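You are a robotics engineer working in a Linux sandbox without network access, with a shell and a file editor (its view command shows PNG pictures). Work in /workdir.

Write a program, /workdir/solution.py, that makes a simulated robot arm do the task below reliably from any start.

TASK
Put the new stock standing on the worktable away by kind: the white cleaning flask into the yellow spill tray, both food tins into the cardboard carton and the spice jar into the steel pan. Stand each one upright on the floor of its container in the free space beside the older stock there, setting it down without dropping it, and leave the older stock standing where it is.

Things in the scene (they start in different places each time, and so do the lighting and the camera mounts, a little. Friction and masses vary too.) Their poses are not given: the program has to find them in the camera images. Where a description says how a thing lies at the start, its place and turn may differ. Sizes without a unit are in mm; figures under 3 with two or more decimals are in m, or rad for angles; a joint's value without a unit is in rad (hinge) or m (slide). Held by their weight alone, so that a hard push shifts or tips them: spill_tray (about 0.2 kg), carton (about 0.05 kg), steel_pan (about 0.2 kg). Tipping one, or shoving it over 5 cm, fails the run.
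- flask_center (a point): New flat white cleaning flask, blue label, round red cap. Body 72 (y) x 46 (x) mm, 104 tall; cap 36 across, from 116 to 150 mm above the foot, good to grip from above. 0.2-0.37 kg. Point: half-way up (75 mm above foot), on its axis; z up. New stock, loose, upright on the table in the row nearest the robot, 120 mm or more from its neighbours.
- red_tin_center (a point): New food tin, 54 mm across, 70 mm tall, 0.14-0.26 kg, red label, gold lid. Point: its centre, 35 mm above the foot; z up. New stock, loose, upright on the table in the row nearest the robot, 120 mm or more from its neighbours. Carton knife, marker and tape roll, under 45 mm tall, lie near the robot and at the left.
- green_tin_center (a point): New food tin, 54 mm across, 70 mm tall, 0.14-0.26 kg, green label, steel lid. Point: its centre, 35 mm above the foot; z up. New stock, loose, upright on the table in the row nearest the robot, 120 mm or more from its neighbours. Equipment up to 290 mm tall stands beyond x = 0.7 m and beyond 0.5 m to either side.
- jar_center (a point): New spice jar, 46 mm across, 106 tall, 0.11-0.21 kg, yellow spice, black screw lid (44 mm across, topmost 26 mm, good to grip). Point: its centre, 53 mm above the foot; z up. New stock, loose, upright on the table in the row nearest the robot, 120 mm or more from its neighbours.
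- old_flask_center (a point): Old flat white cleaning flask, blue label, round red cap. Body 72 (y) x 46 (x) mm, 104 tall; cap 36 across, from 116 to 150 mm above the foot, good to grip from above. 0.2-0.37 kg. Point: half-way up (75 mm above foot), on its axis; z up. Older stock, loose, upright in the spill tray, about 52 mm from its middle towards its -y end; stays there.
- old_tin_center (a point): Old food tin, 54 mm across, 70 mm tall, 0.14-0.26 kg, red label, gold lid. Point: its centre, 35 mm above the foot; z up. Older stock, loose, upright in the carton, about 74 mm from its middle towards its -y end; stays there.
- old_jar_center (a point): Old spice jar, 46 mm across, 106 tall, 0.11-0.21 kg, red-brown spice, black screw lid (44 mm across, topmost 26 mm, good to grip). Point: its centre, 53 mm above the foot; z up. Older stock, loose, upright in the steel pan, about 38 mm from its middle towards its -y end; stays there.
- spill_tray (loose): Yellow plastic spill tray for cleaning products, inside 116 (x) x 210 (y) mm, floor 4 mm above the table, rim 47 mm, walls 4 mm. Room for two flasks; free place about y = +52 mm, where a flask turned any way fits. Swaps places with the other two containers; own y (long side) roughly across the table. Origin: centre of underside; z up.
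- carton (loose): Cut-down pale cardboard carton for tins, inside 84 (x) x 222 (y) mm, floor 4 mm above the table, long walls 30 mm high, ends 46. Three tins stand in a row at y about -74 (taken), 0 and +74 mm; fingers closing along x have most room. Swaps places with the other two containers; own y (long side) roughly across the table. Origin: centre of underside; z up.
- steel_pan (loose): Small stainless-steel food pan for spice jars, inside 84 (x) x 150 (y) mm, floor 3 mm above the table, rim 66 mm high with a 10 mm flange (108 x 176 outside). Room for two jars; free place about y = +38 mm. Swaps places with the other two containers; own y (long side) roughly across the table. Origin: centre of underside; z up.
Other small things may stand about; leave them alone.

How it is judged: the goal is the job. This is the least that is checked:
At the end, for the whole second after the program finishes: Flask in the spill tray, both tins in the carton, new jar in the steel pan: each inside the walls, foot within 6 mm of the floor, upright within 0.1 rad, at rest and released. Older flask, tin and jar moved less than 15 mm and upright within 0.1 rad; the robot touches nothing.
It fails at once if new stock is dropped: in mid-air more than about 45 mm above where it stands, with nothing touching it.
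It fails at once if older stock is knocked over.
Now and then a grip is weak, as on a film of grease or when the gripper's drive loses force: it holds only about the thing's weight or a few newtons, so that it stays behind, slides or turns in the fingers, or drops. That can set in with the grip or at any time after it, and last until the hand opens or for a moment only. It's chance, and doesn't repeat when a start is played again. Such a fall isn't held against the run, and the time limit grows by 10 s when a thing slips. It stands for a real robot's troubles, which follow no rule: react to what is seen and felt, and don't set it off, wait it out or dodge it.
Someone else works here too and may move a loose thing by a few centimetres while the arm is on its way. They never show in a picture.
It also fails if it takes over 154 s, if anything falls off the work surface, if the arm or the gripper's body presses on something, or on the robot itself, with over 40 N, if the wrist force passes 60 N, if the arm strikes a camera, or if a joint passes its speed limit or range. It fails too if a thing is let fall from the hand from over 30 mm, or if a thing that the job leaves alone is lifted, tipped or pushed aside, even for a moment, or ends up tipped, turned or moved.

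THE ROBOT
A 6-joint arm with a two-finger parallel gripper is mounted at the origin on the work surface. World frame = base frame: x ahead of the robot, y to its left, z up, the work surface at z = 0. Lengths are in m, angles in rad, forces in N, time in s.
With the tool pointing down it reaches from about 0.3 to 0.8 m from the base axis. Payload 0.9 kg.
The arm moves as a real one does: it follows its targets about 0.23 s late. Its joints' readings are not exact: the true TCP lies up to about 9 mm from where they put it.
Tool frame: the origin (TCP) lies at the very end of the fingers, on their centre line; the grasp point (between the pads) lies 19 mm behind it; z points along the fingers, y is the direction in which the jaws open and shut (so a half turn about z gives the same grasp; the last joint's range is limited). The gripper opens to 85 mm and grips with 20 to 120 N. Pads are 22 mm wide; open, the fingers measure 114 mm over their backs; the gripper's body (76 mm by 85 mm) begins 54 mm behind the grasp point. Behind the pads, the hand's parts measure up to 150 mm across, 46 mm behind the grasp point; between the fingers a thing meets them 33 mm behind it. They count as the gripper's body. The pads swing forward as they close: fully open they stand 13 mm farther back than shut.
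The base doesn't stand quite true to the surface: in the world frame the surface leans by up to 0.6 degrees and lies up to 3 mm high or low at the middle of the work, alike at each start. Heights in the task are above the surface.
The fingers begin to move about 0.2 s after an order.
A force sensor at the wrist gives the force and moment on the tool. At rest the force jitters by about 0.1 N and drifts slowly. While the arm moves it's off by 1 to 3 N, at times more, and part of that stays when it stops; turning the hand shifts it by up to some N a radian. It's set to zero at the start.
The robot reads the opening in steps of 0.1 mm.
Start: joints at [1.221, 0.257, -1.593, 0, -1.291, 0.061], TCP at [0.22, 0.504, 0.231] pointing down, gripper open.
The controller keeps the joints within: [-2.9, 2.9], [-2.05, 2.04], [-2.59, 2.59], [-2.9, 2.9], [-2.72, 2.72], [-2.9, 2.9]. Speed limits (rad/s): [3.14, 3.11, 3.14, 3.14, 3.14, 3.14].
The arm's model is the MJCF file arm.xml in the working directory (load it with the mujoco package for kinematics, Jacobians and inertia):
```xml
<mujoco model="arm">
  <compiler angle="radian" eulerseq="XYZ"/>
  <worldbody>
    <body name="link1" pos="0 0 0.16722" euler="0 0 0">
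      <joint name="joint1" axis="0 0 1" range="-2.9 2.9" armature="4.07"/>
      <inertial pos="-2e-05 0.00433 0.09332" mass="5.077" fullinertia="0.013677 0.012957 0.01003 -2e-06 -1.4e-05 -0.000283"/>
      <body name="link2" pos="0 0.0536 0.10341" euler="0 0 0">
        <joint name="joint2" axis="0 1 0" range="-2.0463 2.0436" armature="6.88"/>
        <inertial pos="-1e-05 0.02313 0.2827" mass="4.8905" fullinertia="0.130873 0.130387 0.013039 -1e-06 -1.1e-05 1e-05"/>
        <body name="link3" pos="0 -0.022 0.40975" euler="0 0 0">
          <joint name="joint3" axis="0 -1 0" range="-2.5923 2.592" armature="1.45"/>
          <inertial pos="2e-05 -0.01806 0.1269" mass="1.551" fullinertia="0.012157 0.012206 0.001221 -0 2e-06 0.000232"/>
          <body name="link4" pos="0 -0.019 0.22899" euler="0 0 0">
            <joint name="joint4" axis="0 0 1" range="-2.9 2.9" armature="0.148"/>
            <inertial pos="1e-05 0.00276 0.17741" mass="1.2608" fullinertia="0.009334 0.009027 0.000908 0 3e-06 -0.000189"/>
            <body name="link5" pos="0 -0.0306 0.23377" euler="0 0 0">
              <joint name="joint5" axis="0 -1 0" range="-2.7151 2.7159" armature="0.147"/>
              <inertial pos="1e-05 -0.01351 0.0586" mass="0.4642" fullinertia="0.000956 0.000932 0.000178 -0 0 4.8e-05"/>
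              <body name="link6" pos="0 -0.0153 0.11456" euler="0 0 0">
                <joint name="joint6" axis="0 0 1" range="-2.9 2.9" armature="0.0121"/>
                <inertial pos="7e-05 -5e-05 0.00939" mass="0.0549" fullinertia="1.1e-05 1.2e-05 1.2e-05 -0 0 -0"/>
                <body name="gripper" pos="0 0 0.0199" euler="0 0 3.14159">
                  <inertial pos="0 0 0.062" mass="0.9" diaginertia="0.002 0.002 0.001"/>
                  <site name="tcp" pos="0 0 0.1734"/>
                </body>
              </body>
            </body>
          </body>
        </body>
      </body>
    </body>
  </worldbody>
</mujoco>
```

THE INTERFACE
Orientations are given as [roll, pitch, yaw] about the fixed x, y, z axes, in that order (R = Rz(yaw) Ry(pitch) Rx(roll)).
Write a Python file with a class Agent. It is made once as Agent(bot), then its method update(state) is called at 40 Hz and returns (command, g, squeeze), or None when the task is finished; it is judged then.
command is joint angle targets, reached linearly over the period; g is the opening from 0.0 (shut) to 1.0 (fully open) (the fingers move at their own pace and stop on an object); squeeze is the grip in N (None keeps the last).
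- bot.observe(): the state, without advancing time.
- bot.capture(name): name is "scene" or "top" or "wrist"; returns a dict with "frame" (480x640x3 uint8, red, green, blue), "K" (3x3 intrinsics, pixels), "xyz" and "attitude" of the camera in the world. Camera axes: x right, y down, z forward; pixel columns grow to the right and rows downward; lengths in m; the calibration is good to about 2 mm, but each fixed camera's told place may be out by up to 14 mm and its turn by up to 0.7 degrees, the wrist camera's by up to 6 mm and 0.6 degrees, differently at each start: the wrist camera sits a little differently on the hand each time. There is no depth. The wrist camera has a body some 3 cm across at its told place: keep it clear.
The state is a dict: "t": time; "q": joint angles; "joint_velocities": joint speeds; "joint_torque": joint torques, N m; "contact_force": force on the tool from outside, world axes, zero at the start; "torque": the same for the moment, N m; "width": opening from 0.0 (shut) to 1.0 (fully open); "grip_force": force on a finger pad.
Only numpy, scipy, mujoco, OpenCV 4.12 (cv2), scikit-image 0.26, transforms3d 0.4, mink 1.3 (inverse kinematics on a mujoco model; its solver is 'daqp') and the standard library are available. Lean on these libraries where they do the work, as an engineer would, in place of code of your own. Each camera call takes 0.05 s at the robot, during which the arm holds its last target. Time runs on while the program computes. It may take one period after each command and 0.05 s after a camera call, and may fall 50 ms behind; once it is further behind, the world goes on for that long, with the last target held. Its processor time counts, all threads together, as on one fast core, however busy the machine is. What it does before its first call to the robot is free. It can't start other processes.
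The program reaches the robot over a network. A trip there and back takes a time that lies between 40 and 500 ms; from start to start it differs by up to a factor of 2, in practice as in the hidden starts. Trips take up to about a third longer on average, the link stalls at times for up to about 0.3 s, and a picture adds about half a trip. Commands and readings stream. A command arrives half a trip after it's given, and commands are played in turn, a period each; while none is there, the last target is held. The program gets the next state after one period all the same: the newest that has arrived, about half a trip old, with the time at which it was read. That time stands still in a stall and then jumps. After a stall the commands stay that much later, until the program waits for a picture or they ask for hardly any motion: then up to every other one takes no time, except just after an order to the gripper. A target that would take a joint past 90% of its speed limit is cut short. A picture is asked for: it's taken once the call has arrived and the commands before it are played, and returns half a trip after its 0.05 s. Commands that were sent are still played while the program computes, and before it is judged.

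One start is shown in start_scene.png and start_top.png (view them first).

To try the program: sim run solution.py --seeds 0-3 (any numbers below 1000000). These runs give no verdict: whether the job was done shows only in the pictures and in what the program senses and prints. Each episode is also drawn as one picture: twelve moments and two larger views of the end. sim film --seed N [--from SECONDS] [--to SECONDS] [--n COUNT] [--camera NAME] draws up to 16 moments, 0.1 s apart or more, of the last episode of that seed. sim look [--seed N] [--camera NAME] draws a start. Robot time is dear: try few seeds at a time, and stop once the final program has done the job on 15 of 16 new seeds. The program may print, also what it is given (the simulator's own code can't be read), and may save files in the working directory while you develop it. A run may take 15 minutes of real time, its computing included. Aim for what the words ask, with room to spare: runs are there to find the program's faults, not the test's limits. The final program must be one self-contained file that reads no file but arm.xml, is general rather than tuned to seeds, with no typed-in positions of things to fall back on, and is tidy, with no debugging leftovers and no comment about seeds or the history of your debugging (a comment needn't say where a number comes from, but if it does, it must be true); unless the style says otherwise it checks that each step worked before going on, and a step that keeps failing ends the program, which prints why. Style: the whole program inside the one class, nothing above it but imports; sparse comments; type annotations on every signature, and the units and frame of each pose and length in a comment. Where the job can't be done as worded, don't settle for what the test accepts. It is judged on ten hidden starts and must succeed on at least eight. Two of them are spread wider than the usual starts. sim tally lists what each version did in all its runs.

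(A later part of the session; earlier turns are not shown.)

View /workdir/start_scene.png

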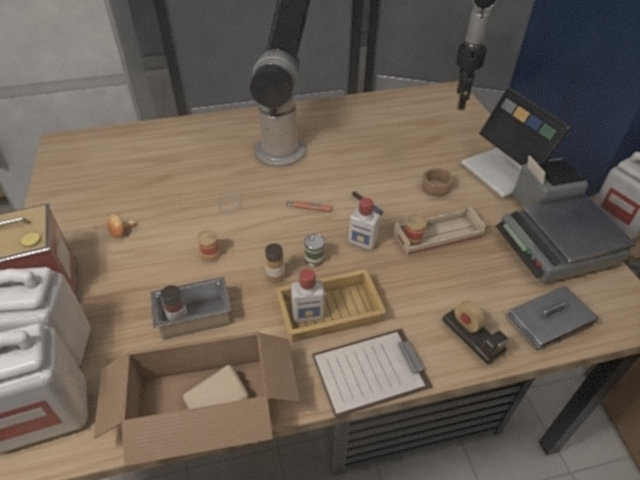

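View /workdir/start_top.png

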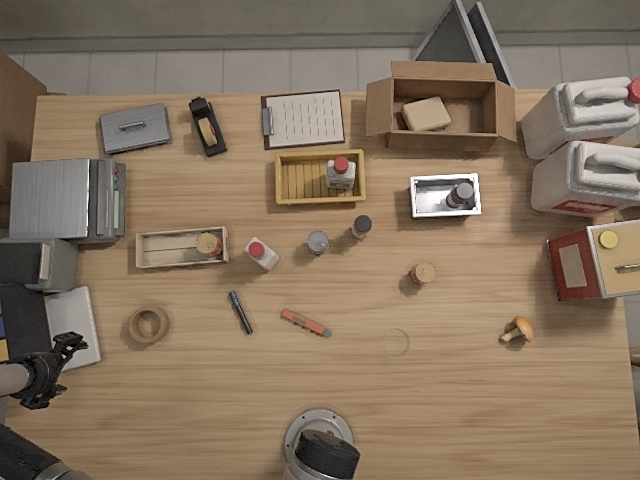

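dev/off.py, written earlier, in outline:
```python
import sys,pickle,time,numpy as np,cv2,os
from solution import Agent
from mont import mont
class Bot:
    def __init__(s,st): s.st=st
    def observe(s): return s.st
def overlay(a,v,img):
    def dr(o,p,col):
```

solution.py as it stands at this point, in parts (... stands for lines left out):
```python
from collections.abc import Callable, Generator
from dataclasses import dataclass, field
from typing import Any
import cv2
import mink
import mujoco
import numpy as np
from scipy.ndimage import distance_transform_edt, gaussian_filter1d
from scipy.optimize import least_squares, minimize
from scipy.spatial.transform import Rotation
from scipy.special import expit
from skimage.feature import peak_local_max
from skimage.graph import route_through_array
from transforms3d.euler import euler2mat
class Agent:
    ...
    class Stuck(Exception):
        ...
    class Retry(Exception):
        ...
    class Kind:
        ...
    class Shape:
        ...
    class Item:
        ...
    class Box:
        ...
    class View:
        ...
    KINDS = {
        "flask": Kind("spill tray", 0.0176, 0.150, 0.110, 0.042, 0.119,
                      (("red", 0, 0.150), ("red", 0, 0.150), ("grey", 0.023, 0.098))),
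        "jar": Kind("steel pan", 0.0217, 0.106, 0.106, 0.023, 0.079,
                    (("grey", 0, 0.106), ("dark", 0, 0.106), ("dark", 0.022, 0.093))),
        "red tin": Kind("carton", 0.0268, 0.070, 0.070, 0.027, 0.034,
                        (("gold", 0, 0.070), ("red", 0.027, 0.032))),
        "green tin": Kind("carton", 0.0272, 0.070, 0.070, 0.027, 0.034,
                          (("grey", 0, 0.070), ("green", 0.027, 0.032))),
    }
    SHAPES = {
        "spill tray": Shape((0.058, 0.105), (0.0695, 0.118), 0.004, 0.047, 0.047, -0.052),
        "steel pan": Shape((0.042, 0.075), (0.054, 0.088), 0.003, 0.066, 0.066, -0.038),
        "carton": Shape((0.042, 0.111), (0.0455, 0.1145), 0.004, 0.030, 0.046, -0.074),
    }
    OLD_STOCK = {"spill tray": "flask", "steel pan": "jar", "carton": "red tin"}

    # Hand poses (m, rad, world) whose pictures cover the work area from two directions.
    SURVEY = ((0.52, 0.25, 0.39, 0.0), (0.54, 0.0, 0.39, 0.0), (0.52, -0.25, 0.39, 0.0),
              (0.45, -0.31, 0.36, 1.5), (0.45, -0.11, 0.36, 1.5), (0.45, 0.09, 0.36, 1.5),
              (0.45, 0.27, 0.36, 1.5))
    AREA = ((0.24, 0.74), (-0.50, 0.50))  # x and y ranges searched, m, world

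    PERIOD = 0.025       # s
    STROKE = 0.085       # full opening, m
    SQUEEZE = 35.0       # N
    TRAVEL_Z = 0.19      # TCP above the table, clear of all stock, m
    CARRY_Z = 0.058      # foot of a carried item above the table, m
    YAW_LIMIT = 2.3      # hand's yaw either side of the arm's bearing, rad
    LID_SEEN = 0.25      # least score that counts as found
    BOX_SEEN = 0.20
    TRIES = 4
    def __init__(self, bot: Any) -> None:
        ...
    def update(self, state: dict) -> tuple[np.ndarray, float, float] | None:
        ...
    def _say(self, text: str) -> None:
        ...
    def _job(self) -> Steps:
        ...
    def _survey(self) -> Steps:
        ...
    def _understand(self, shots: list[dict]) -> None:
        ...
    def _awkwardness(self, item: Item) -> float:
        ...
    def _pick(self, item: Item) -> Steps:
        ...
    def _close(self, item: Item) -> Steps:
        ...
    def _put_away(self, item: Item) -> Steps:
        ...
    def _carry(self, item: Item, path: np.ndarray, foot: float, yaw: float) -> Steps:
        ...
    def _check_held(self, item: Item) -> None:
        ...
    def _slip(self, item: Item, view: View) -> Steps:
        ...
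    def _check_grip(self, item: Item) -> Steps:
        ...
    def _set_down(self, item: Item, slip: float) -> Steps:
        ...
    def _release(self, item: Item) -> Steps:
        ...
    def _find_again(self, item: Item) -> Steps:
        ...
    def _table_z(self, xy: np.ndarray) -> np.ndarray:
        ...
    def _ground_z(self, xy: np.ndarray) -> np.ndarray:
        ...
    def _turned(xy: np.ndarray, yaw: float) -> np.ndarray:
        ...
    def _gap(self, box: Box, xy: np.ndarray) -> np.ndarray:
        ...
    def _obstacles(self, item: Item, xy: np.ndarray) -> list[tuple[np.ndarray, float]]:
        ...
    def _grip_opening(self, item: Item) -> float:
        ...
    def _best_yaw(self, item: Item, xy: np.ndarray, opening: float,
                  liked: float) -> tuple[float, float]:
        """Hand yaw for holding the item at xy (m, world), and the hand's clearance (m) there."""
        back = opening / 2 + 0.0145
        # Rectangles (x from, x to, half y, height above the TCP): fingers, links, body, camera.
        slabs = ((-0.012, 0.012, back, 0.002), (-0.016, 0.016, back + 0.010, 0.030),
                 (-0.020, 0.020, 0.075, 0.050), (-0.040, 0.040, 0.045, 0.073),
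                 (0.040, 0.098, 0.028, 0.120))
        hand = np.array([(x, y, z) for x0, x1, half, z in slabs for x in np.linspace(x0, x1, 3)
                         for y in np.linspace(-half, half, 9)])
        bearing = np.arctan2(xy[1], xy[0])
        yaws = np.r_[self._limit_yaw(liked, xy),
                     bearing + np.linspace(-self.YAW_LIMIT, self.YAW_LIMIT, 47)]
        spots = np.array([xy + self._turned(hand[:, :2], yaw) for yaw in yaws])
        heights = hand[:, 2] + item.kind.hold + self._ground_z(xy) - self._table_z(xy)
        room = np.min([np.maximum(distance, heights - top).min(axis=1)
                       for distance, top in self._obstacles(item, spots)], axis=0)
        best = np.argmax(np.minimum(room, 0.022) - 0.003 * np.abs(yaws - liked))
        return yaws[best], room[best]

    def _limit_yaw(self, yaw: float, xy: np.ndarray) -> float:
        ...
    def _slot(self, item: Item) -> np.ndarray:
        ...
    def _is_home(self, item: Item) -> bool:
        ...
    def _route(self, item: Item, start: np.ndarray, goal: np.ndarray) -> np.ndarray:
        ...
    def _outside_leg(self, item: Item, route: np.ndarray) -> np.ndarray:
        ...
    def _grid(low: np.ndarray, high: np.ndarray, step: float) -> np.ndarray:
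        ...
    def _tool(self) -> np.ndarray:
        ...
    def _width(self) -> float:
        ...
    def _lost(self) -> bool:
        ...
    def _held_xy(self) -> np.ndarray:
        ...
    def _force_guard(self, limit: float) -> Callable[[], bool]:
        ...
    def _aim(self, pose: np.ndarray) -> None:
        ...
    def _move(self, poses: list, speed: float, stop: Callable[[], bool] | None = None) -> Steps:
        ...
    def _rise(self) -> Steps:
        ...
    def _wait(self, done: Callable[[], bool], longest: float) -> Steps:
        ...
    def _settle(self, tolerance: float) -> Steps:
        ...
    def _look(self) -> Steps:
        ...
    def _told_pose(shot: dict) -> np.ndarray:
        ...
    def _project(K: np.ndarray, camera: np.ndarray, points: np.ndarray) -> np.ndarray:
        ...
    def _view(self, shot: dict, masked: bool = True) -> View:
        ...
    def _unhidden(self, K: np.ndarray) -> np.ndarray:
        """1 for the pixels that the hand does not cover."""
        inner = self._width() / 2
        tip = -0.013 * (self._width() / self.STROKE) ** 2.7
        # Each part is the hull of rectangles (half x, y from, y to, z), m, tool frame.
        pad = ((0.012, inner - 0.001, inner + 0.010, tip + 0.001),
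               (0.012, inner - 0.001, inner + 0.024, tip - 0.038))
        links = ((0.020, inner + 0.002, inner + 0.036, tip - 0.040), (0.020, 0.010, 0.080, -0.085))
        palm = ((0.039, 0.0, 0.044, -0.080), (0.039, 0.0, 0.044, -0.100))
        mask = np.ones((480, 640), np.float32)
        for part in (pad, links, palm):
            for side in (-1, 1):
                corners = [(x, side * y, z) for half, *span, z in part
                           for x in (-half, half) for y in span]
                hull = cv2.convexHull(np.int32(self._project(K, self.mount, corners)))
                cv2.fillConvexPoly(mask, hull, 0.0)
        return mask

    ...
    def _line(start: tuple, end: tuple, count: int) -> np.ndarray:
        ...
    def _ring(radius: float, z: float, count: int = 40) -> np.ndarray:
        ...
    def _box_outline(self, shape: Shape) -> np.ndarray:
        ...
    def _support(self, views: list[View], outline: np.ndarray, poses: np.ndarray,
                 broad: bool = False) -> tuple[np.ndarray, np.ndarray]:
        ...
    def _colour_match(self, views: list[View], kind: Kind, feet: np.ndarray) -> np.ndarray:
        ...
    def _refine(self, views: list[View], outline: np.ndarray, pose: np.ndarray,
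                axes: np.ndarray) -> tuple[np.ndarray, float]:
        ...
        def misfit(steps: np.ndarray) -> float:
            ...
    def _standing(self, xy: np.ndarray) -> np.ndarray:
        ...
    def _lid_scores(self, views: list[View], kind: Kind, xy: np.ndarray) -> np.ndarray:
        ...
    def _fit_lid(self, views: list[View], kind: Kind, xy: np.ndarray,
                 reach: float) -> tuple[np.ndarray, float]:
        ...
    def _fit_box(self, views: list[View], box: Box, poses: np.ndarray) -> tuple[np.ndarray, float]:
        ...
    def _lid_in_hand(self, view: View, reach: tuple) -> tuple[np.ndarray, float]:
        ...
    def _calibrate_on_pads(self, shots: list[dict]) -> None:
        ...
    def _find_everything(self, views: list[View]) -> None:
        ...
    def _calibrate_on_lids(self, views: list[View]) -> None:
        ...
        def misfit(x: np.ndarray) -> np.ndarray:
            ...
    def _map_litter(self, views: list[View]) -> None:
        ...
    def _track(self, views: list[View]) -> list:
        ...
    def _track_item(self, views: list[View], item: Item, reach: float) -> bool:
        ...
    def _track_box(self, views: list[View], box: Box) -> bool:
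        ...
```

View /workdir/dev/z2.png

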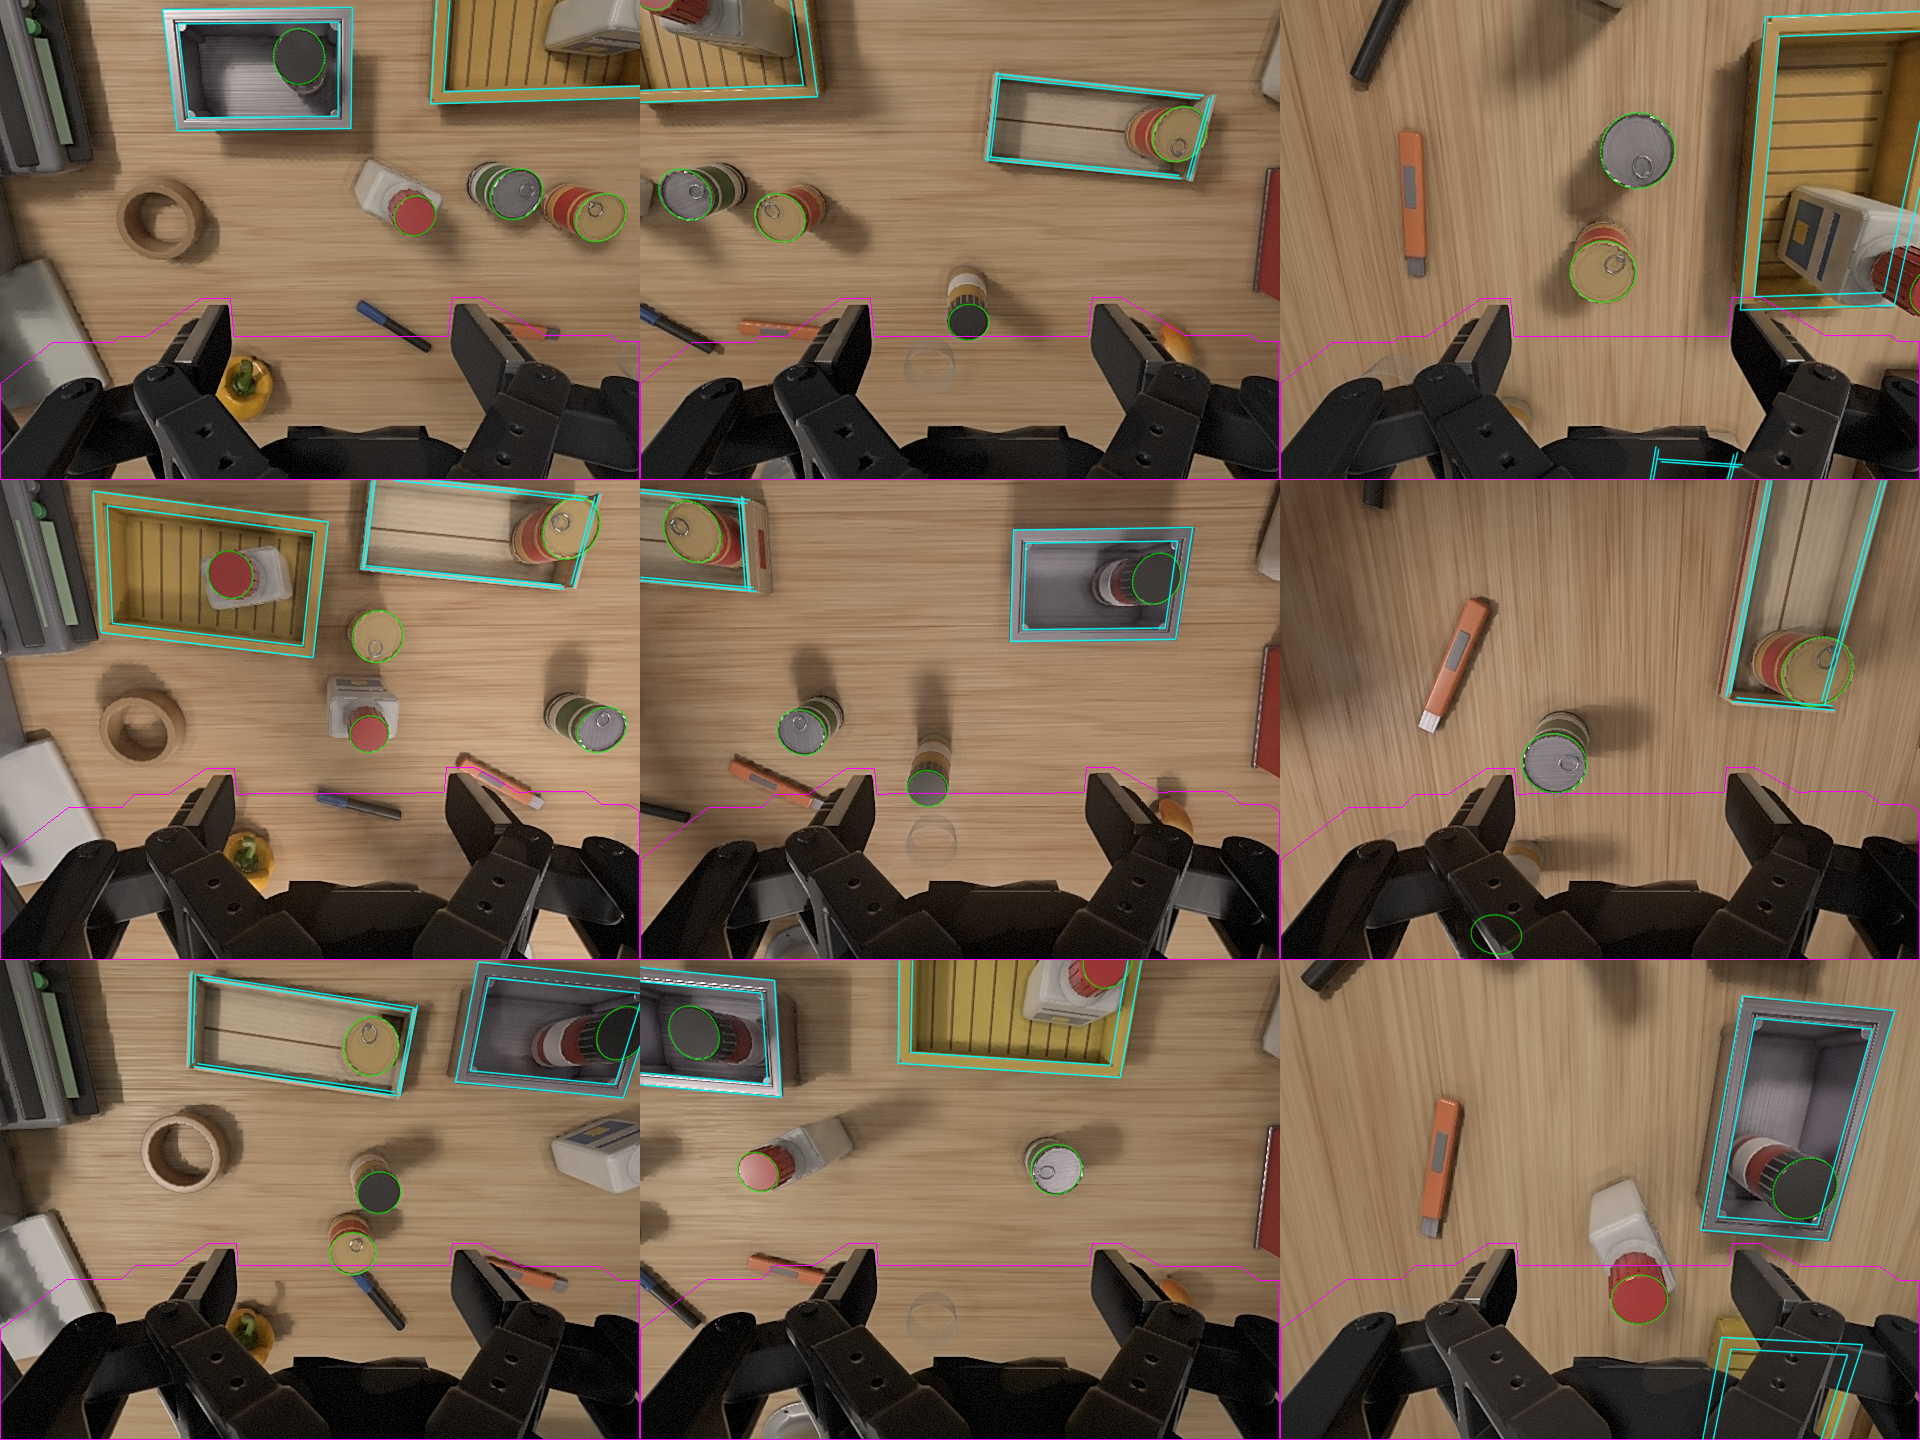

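```bash
cd /workdir; python - <<'E'
s=open('solution.py').read()
s=s.replace("((0.52, 0.25, 0.39, 0.0), (0.54, 0.0, 0.39, 0.0), (0.52, -0.25, 0.39, 0.0),","((0.55, 0.26, 0.39, 0.0), (0.59, 0.0, 0.39, 0.0), (0.57, -0.28, 0.39, 0.0),")
s=s.replace("AREA = ((0.24, 0.74), (-0.50, 0.50))","AREA = ((0.24, 0.76), (-0.52, 0.50))")
s=s.replace("links = ((0.020, inner + 0.002, inner + 0.036, tip - 0.040), (0.020, 0.010, 0.080, -0.085))","links = ((0.016, inner + 0.002, inner + 0.036, tip - 0.040), (0.020, 0.010, 0.080, -0.090))")
s=s.replace("palm = ((0.039, 0.0, 0.044, -0.080), (0.039, 0.0, 0.044, -0.100))","palm = ((0.019, 0.0, 0.044, -0.082), (0.030, 0.0, 0.044, -0.110))")
s=s.replace("""        best = np.argmax(np.minimum(room, 0.022) - 0.003 * np.abs(yaws - liked))
""","""        overhang = np.maximum(np.abs(spots) - self.EQUIPMENT, 0).max(axis=(1, 2))
        best = np.argmax(np.minimum(room, 0.022) - 0.003 * np.abs(yaws - liked) - 0.15 * overhang)
""")
s=s.replace("""
    PERIOD =""","""    EQUIPMENT = (0.7, 0.5)                # tall things stand beyond this x and |y|, m, world

    PERIOD =""")
open('solution.py','w').write(s)
E
cat > dev/mk.py <<'E'
# builds dev/logged.py = solution.py + recording
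s=open('/workdir/solution.py').read()
s+='''

import pickle, time, copy, traceback
Base=Agent
class Rec:
    def __init__(s,bot,a): s.bot=bot; s.a=a
    def observe(s): return s.bot.observe()
    def capture(s,n):
        c=s.bot.capture(n); s.a.shots.append(dict(shot=c,name=n,st=s.a.state,pre=s.a.snap(),post=None,pose=s.a.pose.copy())); return c
class Agent(Base):
    def __init__(s,bot):
        s.shots=[]; s.log=[]; s.said=[]
        super().__init__(Rec(bot,s))
    def snap(s):
        return dict(items=[(i.name,i.xy.copy(),i in s.waiting,i is s.held) for i in s.items],boxes=[(b.name,b.xy.copy(),b.yaw) for b in s.boxes.values()],mount=s.mount.copy(),told=s.told_mount.copy(),table=s.table.copy(),lid=s.held_lid.copy(),hw=s.held_width)
    def _say(s,t):
        s.said.append(f"{s.state['t']:6.1f} {t}"); super()._say(t)
    def note(s,t): s.said.append(f"{s.state['t']:6.1f}    {t}")
    def _release(s,item):
        if s.held is not None: s.note(f"release dz {1000*(s._tool()[2,3]-s._ground_z(item.xy)-item.kind.hold):.1f} F {s.state['contact_force'].round(1)}")
        yield from super()._release(item)
    def _lid_in_hand(s,*a):
        r=super()._lid_in_hand(*a); s.note(f"inhand {(r[0]*1000).round(1)} {r[1]:.2f} w {s._width()*1000:.1f} gf {s.state['grip_force']:.0f}"); return r
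    def _track(s,v):
        b={x.name:x.xy.copy() for x in s.items+list(s.boxes.values())}
        r=super()._track(v); s.note('track '+', '.join(f"{x.name} {np.linalg.norm(x.xy-b[x.name])*1000:.1f}" for x in r)); return r
    def update(s,st):
        try: r=super().update(st)
        except Exception: traceback.print_exc(); print(traceback.format_exc()); r=None
        if s.shots and s.shots[-1]['post'] is None:
            for x in s.shots:
                if x['post'] is None: x['post']=s.snap()
        s.log.append((st,s.pose.copy(),s.opening))
        if r is None:
            k=int(abs(s.shots[0]['shot']['frame'].astype(np.int64).sum())%1000000)
            pickle.dump(dict(shots=s.shots,log=s.log,said=s.said,litter=s.litter),open(f'dev/data/r_{k}.pkl','wb')); print('REC',k)
        return r
'''
open('/workdir/dev/logged.py','w').write(s)
E
cat > dev/run.sh <<'E'
#!/bin/bash
cd /workdir; python dev/mk.py; sim run dev/logged.py --seeds $1 | tee dev/last.txt | grep -v 'drawn'; cat dev/last.txt >> dev/all.txt
python - <<'P'
import re,os
seed=None
for l in open('/workdir/dev/last.txt'):
    m=re.match(r'seed (\d+):',l)
    if m: seed=m[1]
    m=re.search(r'REC (\d+)',l)
    if m: os.rename(f'/workdir/dev/data/r_{m[1]}.pkl',f'/workdir/dev/data/run{seed}.pkl')
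P
grep drawn dev/last.txt | tail -1
E
chmod +x dev/run.sh
cat > dev/show.py <<'E'
from off import *
def restore(D,x,which='post'):
    a=Agent(Bot(x['st'])); sn=x[which]; a.mount=sn['mount']; a.told_mount=sn['told']; a.table=sn['table']; a.held_lid=sn['lid']; a.held_width=sn['hw']; a.litter=D['litter']; a.pose=x['pose']
    for n,xy,w,h in sn['items']:
        it=a.Item(n,a.KINDS[n.replace('old ','')],xy.copy()); a.items.append(it)
        if w: a.waiting.append(it)
        if h: a.held=it
    for n,xy,yaw in sn['boxes']: a.boxes[n]=a.Box(n,a.SHAPES[n],a._box_outline(a.SHAPES[n]),xy.copy(),yaw)
    return a
def loadrun(k): return pickle.load(open(f'dev/data/run{k}.pkl','rb'))
if __name__=='__main__':
    D=loadrun(sys.argv[1]); t0=float(sys.argv[2]) if len(sys.argv)>2 else 0; t1=float(sys.argv[3]) if len(sys.argv)>3 else 999
    print('\n'.join(l for l in D['said'] if t0<=float(l.split()[0])<=t1)); ims=[]
    for x in D['shots'][1:]:
        if not t0<=x['st']['t']<=t1: continue
        if x['name']!='wrist': ims.append(x['shot']['frame']); continue
        a=restore(D,x); v=a._view(x['shot']); held=a.held
        if held: a.items.remove(held)
        im=overlay(a,v,x['shot']['frame'])
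        if held:
            for e in a._project(v.K,a.mount,a._ring(held.kind.lid,0,60)+a.held_lid): cv2.line(im,tuple(np.int32(e[0])),tuple(np.int32(e[1])),(255,255,0))
        cv2.putText(im,f"{x['st']['t']:.1f}",(5,470),0,.9,(255,255,255),2); ims.append(im)
    n=len(ims); cols=3 if n<=9 else 4 if n<=16 else 6
    mont(ims,cols,'dev/z.png',3/cols)
E
dev/run.sh 0; python dev/show.py 0 17
```

```text
seed 0: ran (102.34 s, 2.06 s of it while the program computed)
  peaks (forces smoothed over 0.04 s; joint_speed as a share of its limit): {'wrist_N': 15.99, 'joint_speed': 0.44}
  printed:
      37.8 s  flask stands in the spill tray
      58.6 s  jar stands in the steel pan
      79.9 s  red tin stands in the carton
     100.4 s  green tin stands in the carton
    REC 893436
1 run
seed 0 drawn, picture: /workdir/pics/film_8_0.png
  20.3    track carton 27.9, flask 0.6, jar 1.0
  21.5    track flask 0.4, jar 0.3
  24.6    inhand [ -1.   0. -31.] 0.45 w 35.0 gf 36
  26.9    inhand [ -2.   0. -30.] 0.45 w 35.0 gf 35
  30.4    inhand [ -1.   0. -31.] 0.43 w 35.0 gf 35
  30.4    track spill tray 1.0
  32.8    inhand [ -2.   0. -31.] 0.47 w 35.0 gf 35
  32.8    track spill tray 2.9, carton 24.1, old flask 2.0
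  36.1    release dz 0.5 F [  3.2 -10.5   1.6]
  37.8    track spill tray 1.7, old flask 0.1, flask 1.5
  37.8 flask stands in the spill tray
  40.4    track carton 2.2, jar 2.2, green tin 2.5
  42.0    track carton 3.0, jar 1.2
  44.8    inhand [ -1.   2. -27.] 0.51 w 42.9 gf 36
  47.0    inhand [ -2.   1. -26.] 0.52 w 42.9 gf 36
  50.3    inhand [ -1.   1. -27.] 0.41 w 42.9 gf 36
  50.3    track steel pan 3.9, old jar 3.9
  53.2    inhand [ -1.   1. -27.] 0.34 w 42.9 gf 36
  53.2    track steel pan 1.7, old jar 2.7
  56.6    release dz 0.5 F [ -1.3 -13.3   2.4]
  58.6    track steel pan 0.2, old jar 0.3, jar 1.0
  58.6 jar stands in the steel pan
  61.9    track spill tray 1.8, red tin 0.9
  63.7    track red tin 0.8
  66.8    inhand [  1.   1. -36.] 0.53 w 53.1 gf 37
  69.0    inhand [ -0.   0. -35.] 0.53 w 53.0 gf 37
  71.9    inhand [ -0.   0. -35.] 0.57 w 53.0 gf 37
  71.9    track carton 3.2
  74.0    inhand [ -0.   0. -35.] 0.57 w 53.0 gf 37
  74.0    track carton 3.3
  77.5    release dz -0.8 F [0.6 0.8 2.7]
  79.9    track carton 0.8, old red tin 5.9, red tin 1.1
  79.9 red tin stands in the carton
  82.3    track steel pan 1.7, old jar 1.5, green tin 2.0
  84.2    track green tin 0.3
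  87.3    inhand [  2.   1. -36.] 0.45 w 53.1 gf 38
  89.5    inhand [  1.   1. -35.] 0.48 w 53.0 gf 37
  93.0    inhand [  1.   0. -34.] 0.52 w 53.0 gf 37
  93.0    track carton 1.1
  94.8    inhand [  1.   1. -35.] 0.52 w 53.0 gf 37
  94.8    track carton 0.3, red tin 0.5
  98.2    release dz -0.2 F [  0.4 -12.5   2.4]
 100.4    track carton 1.8, red tin 1.0, green tin 2.2
 100.4 green tin stands in the carton
```

View /workdir/dev/z.png

View /workdir/pics/film_8_0.png

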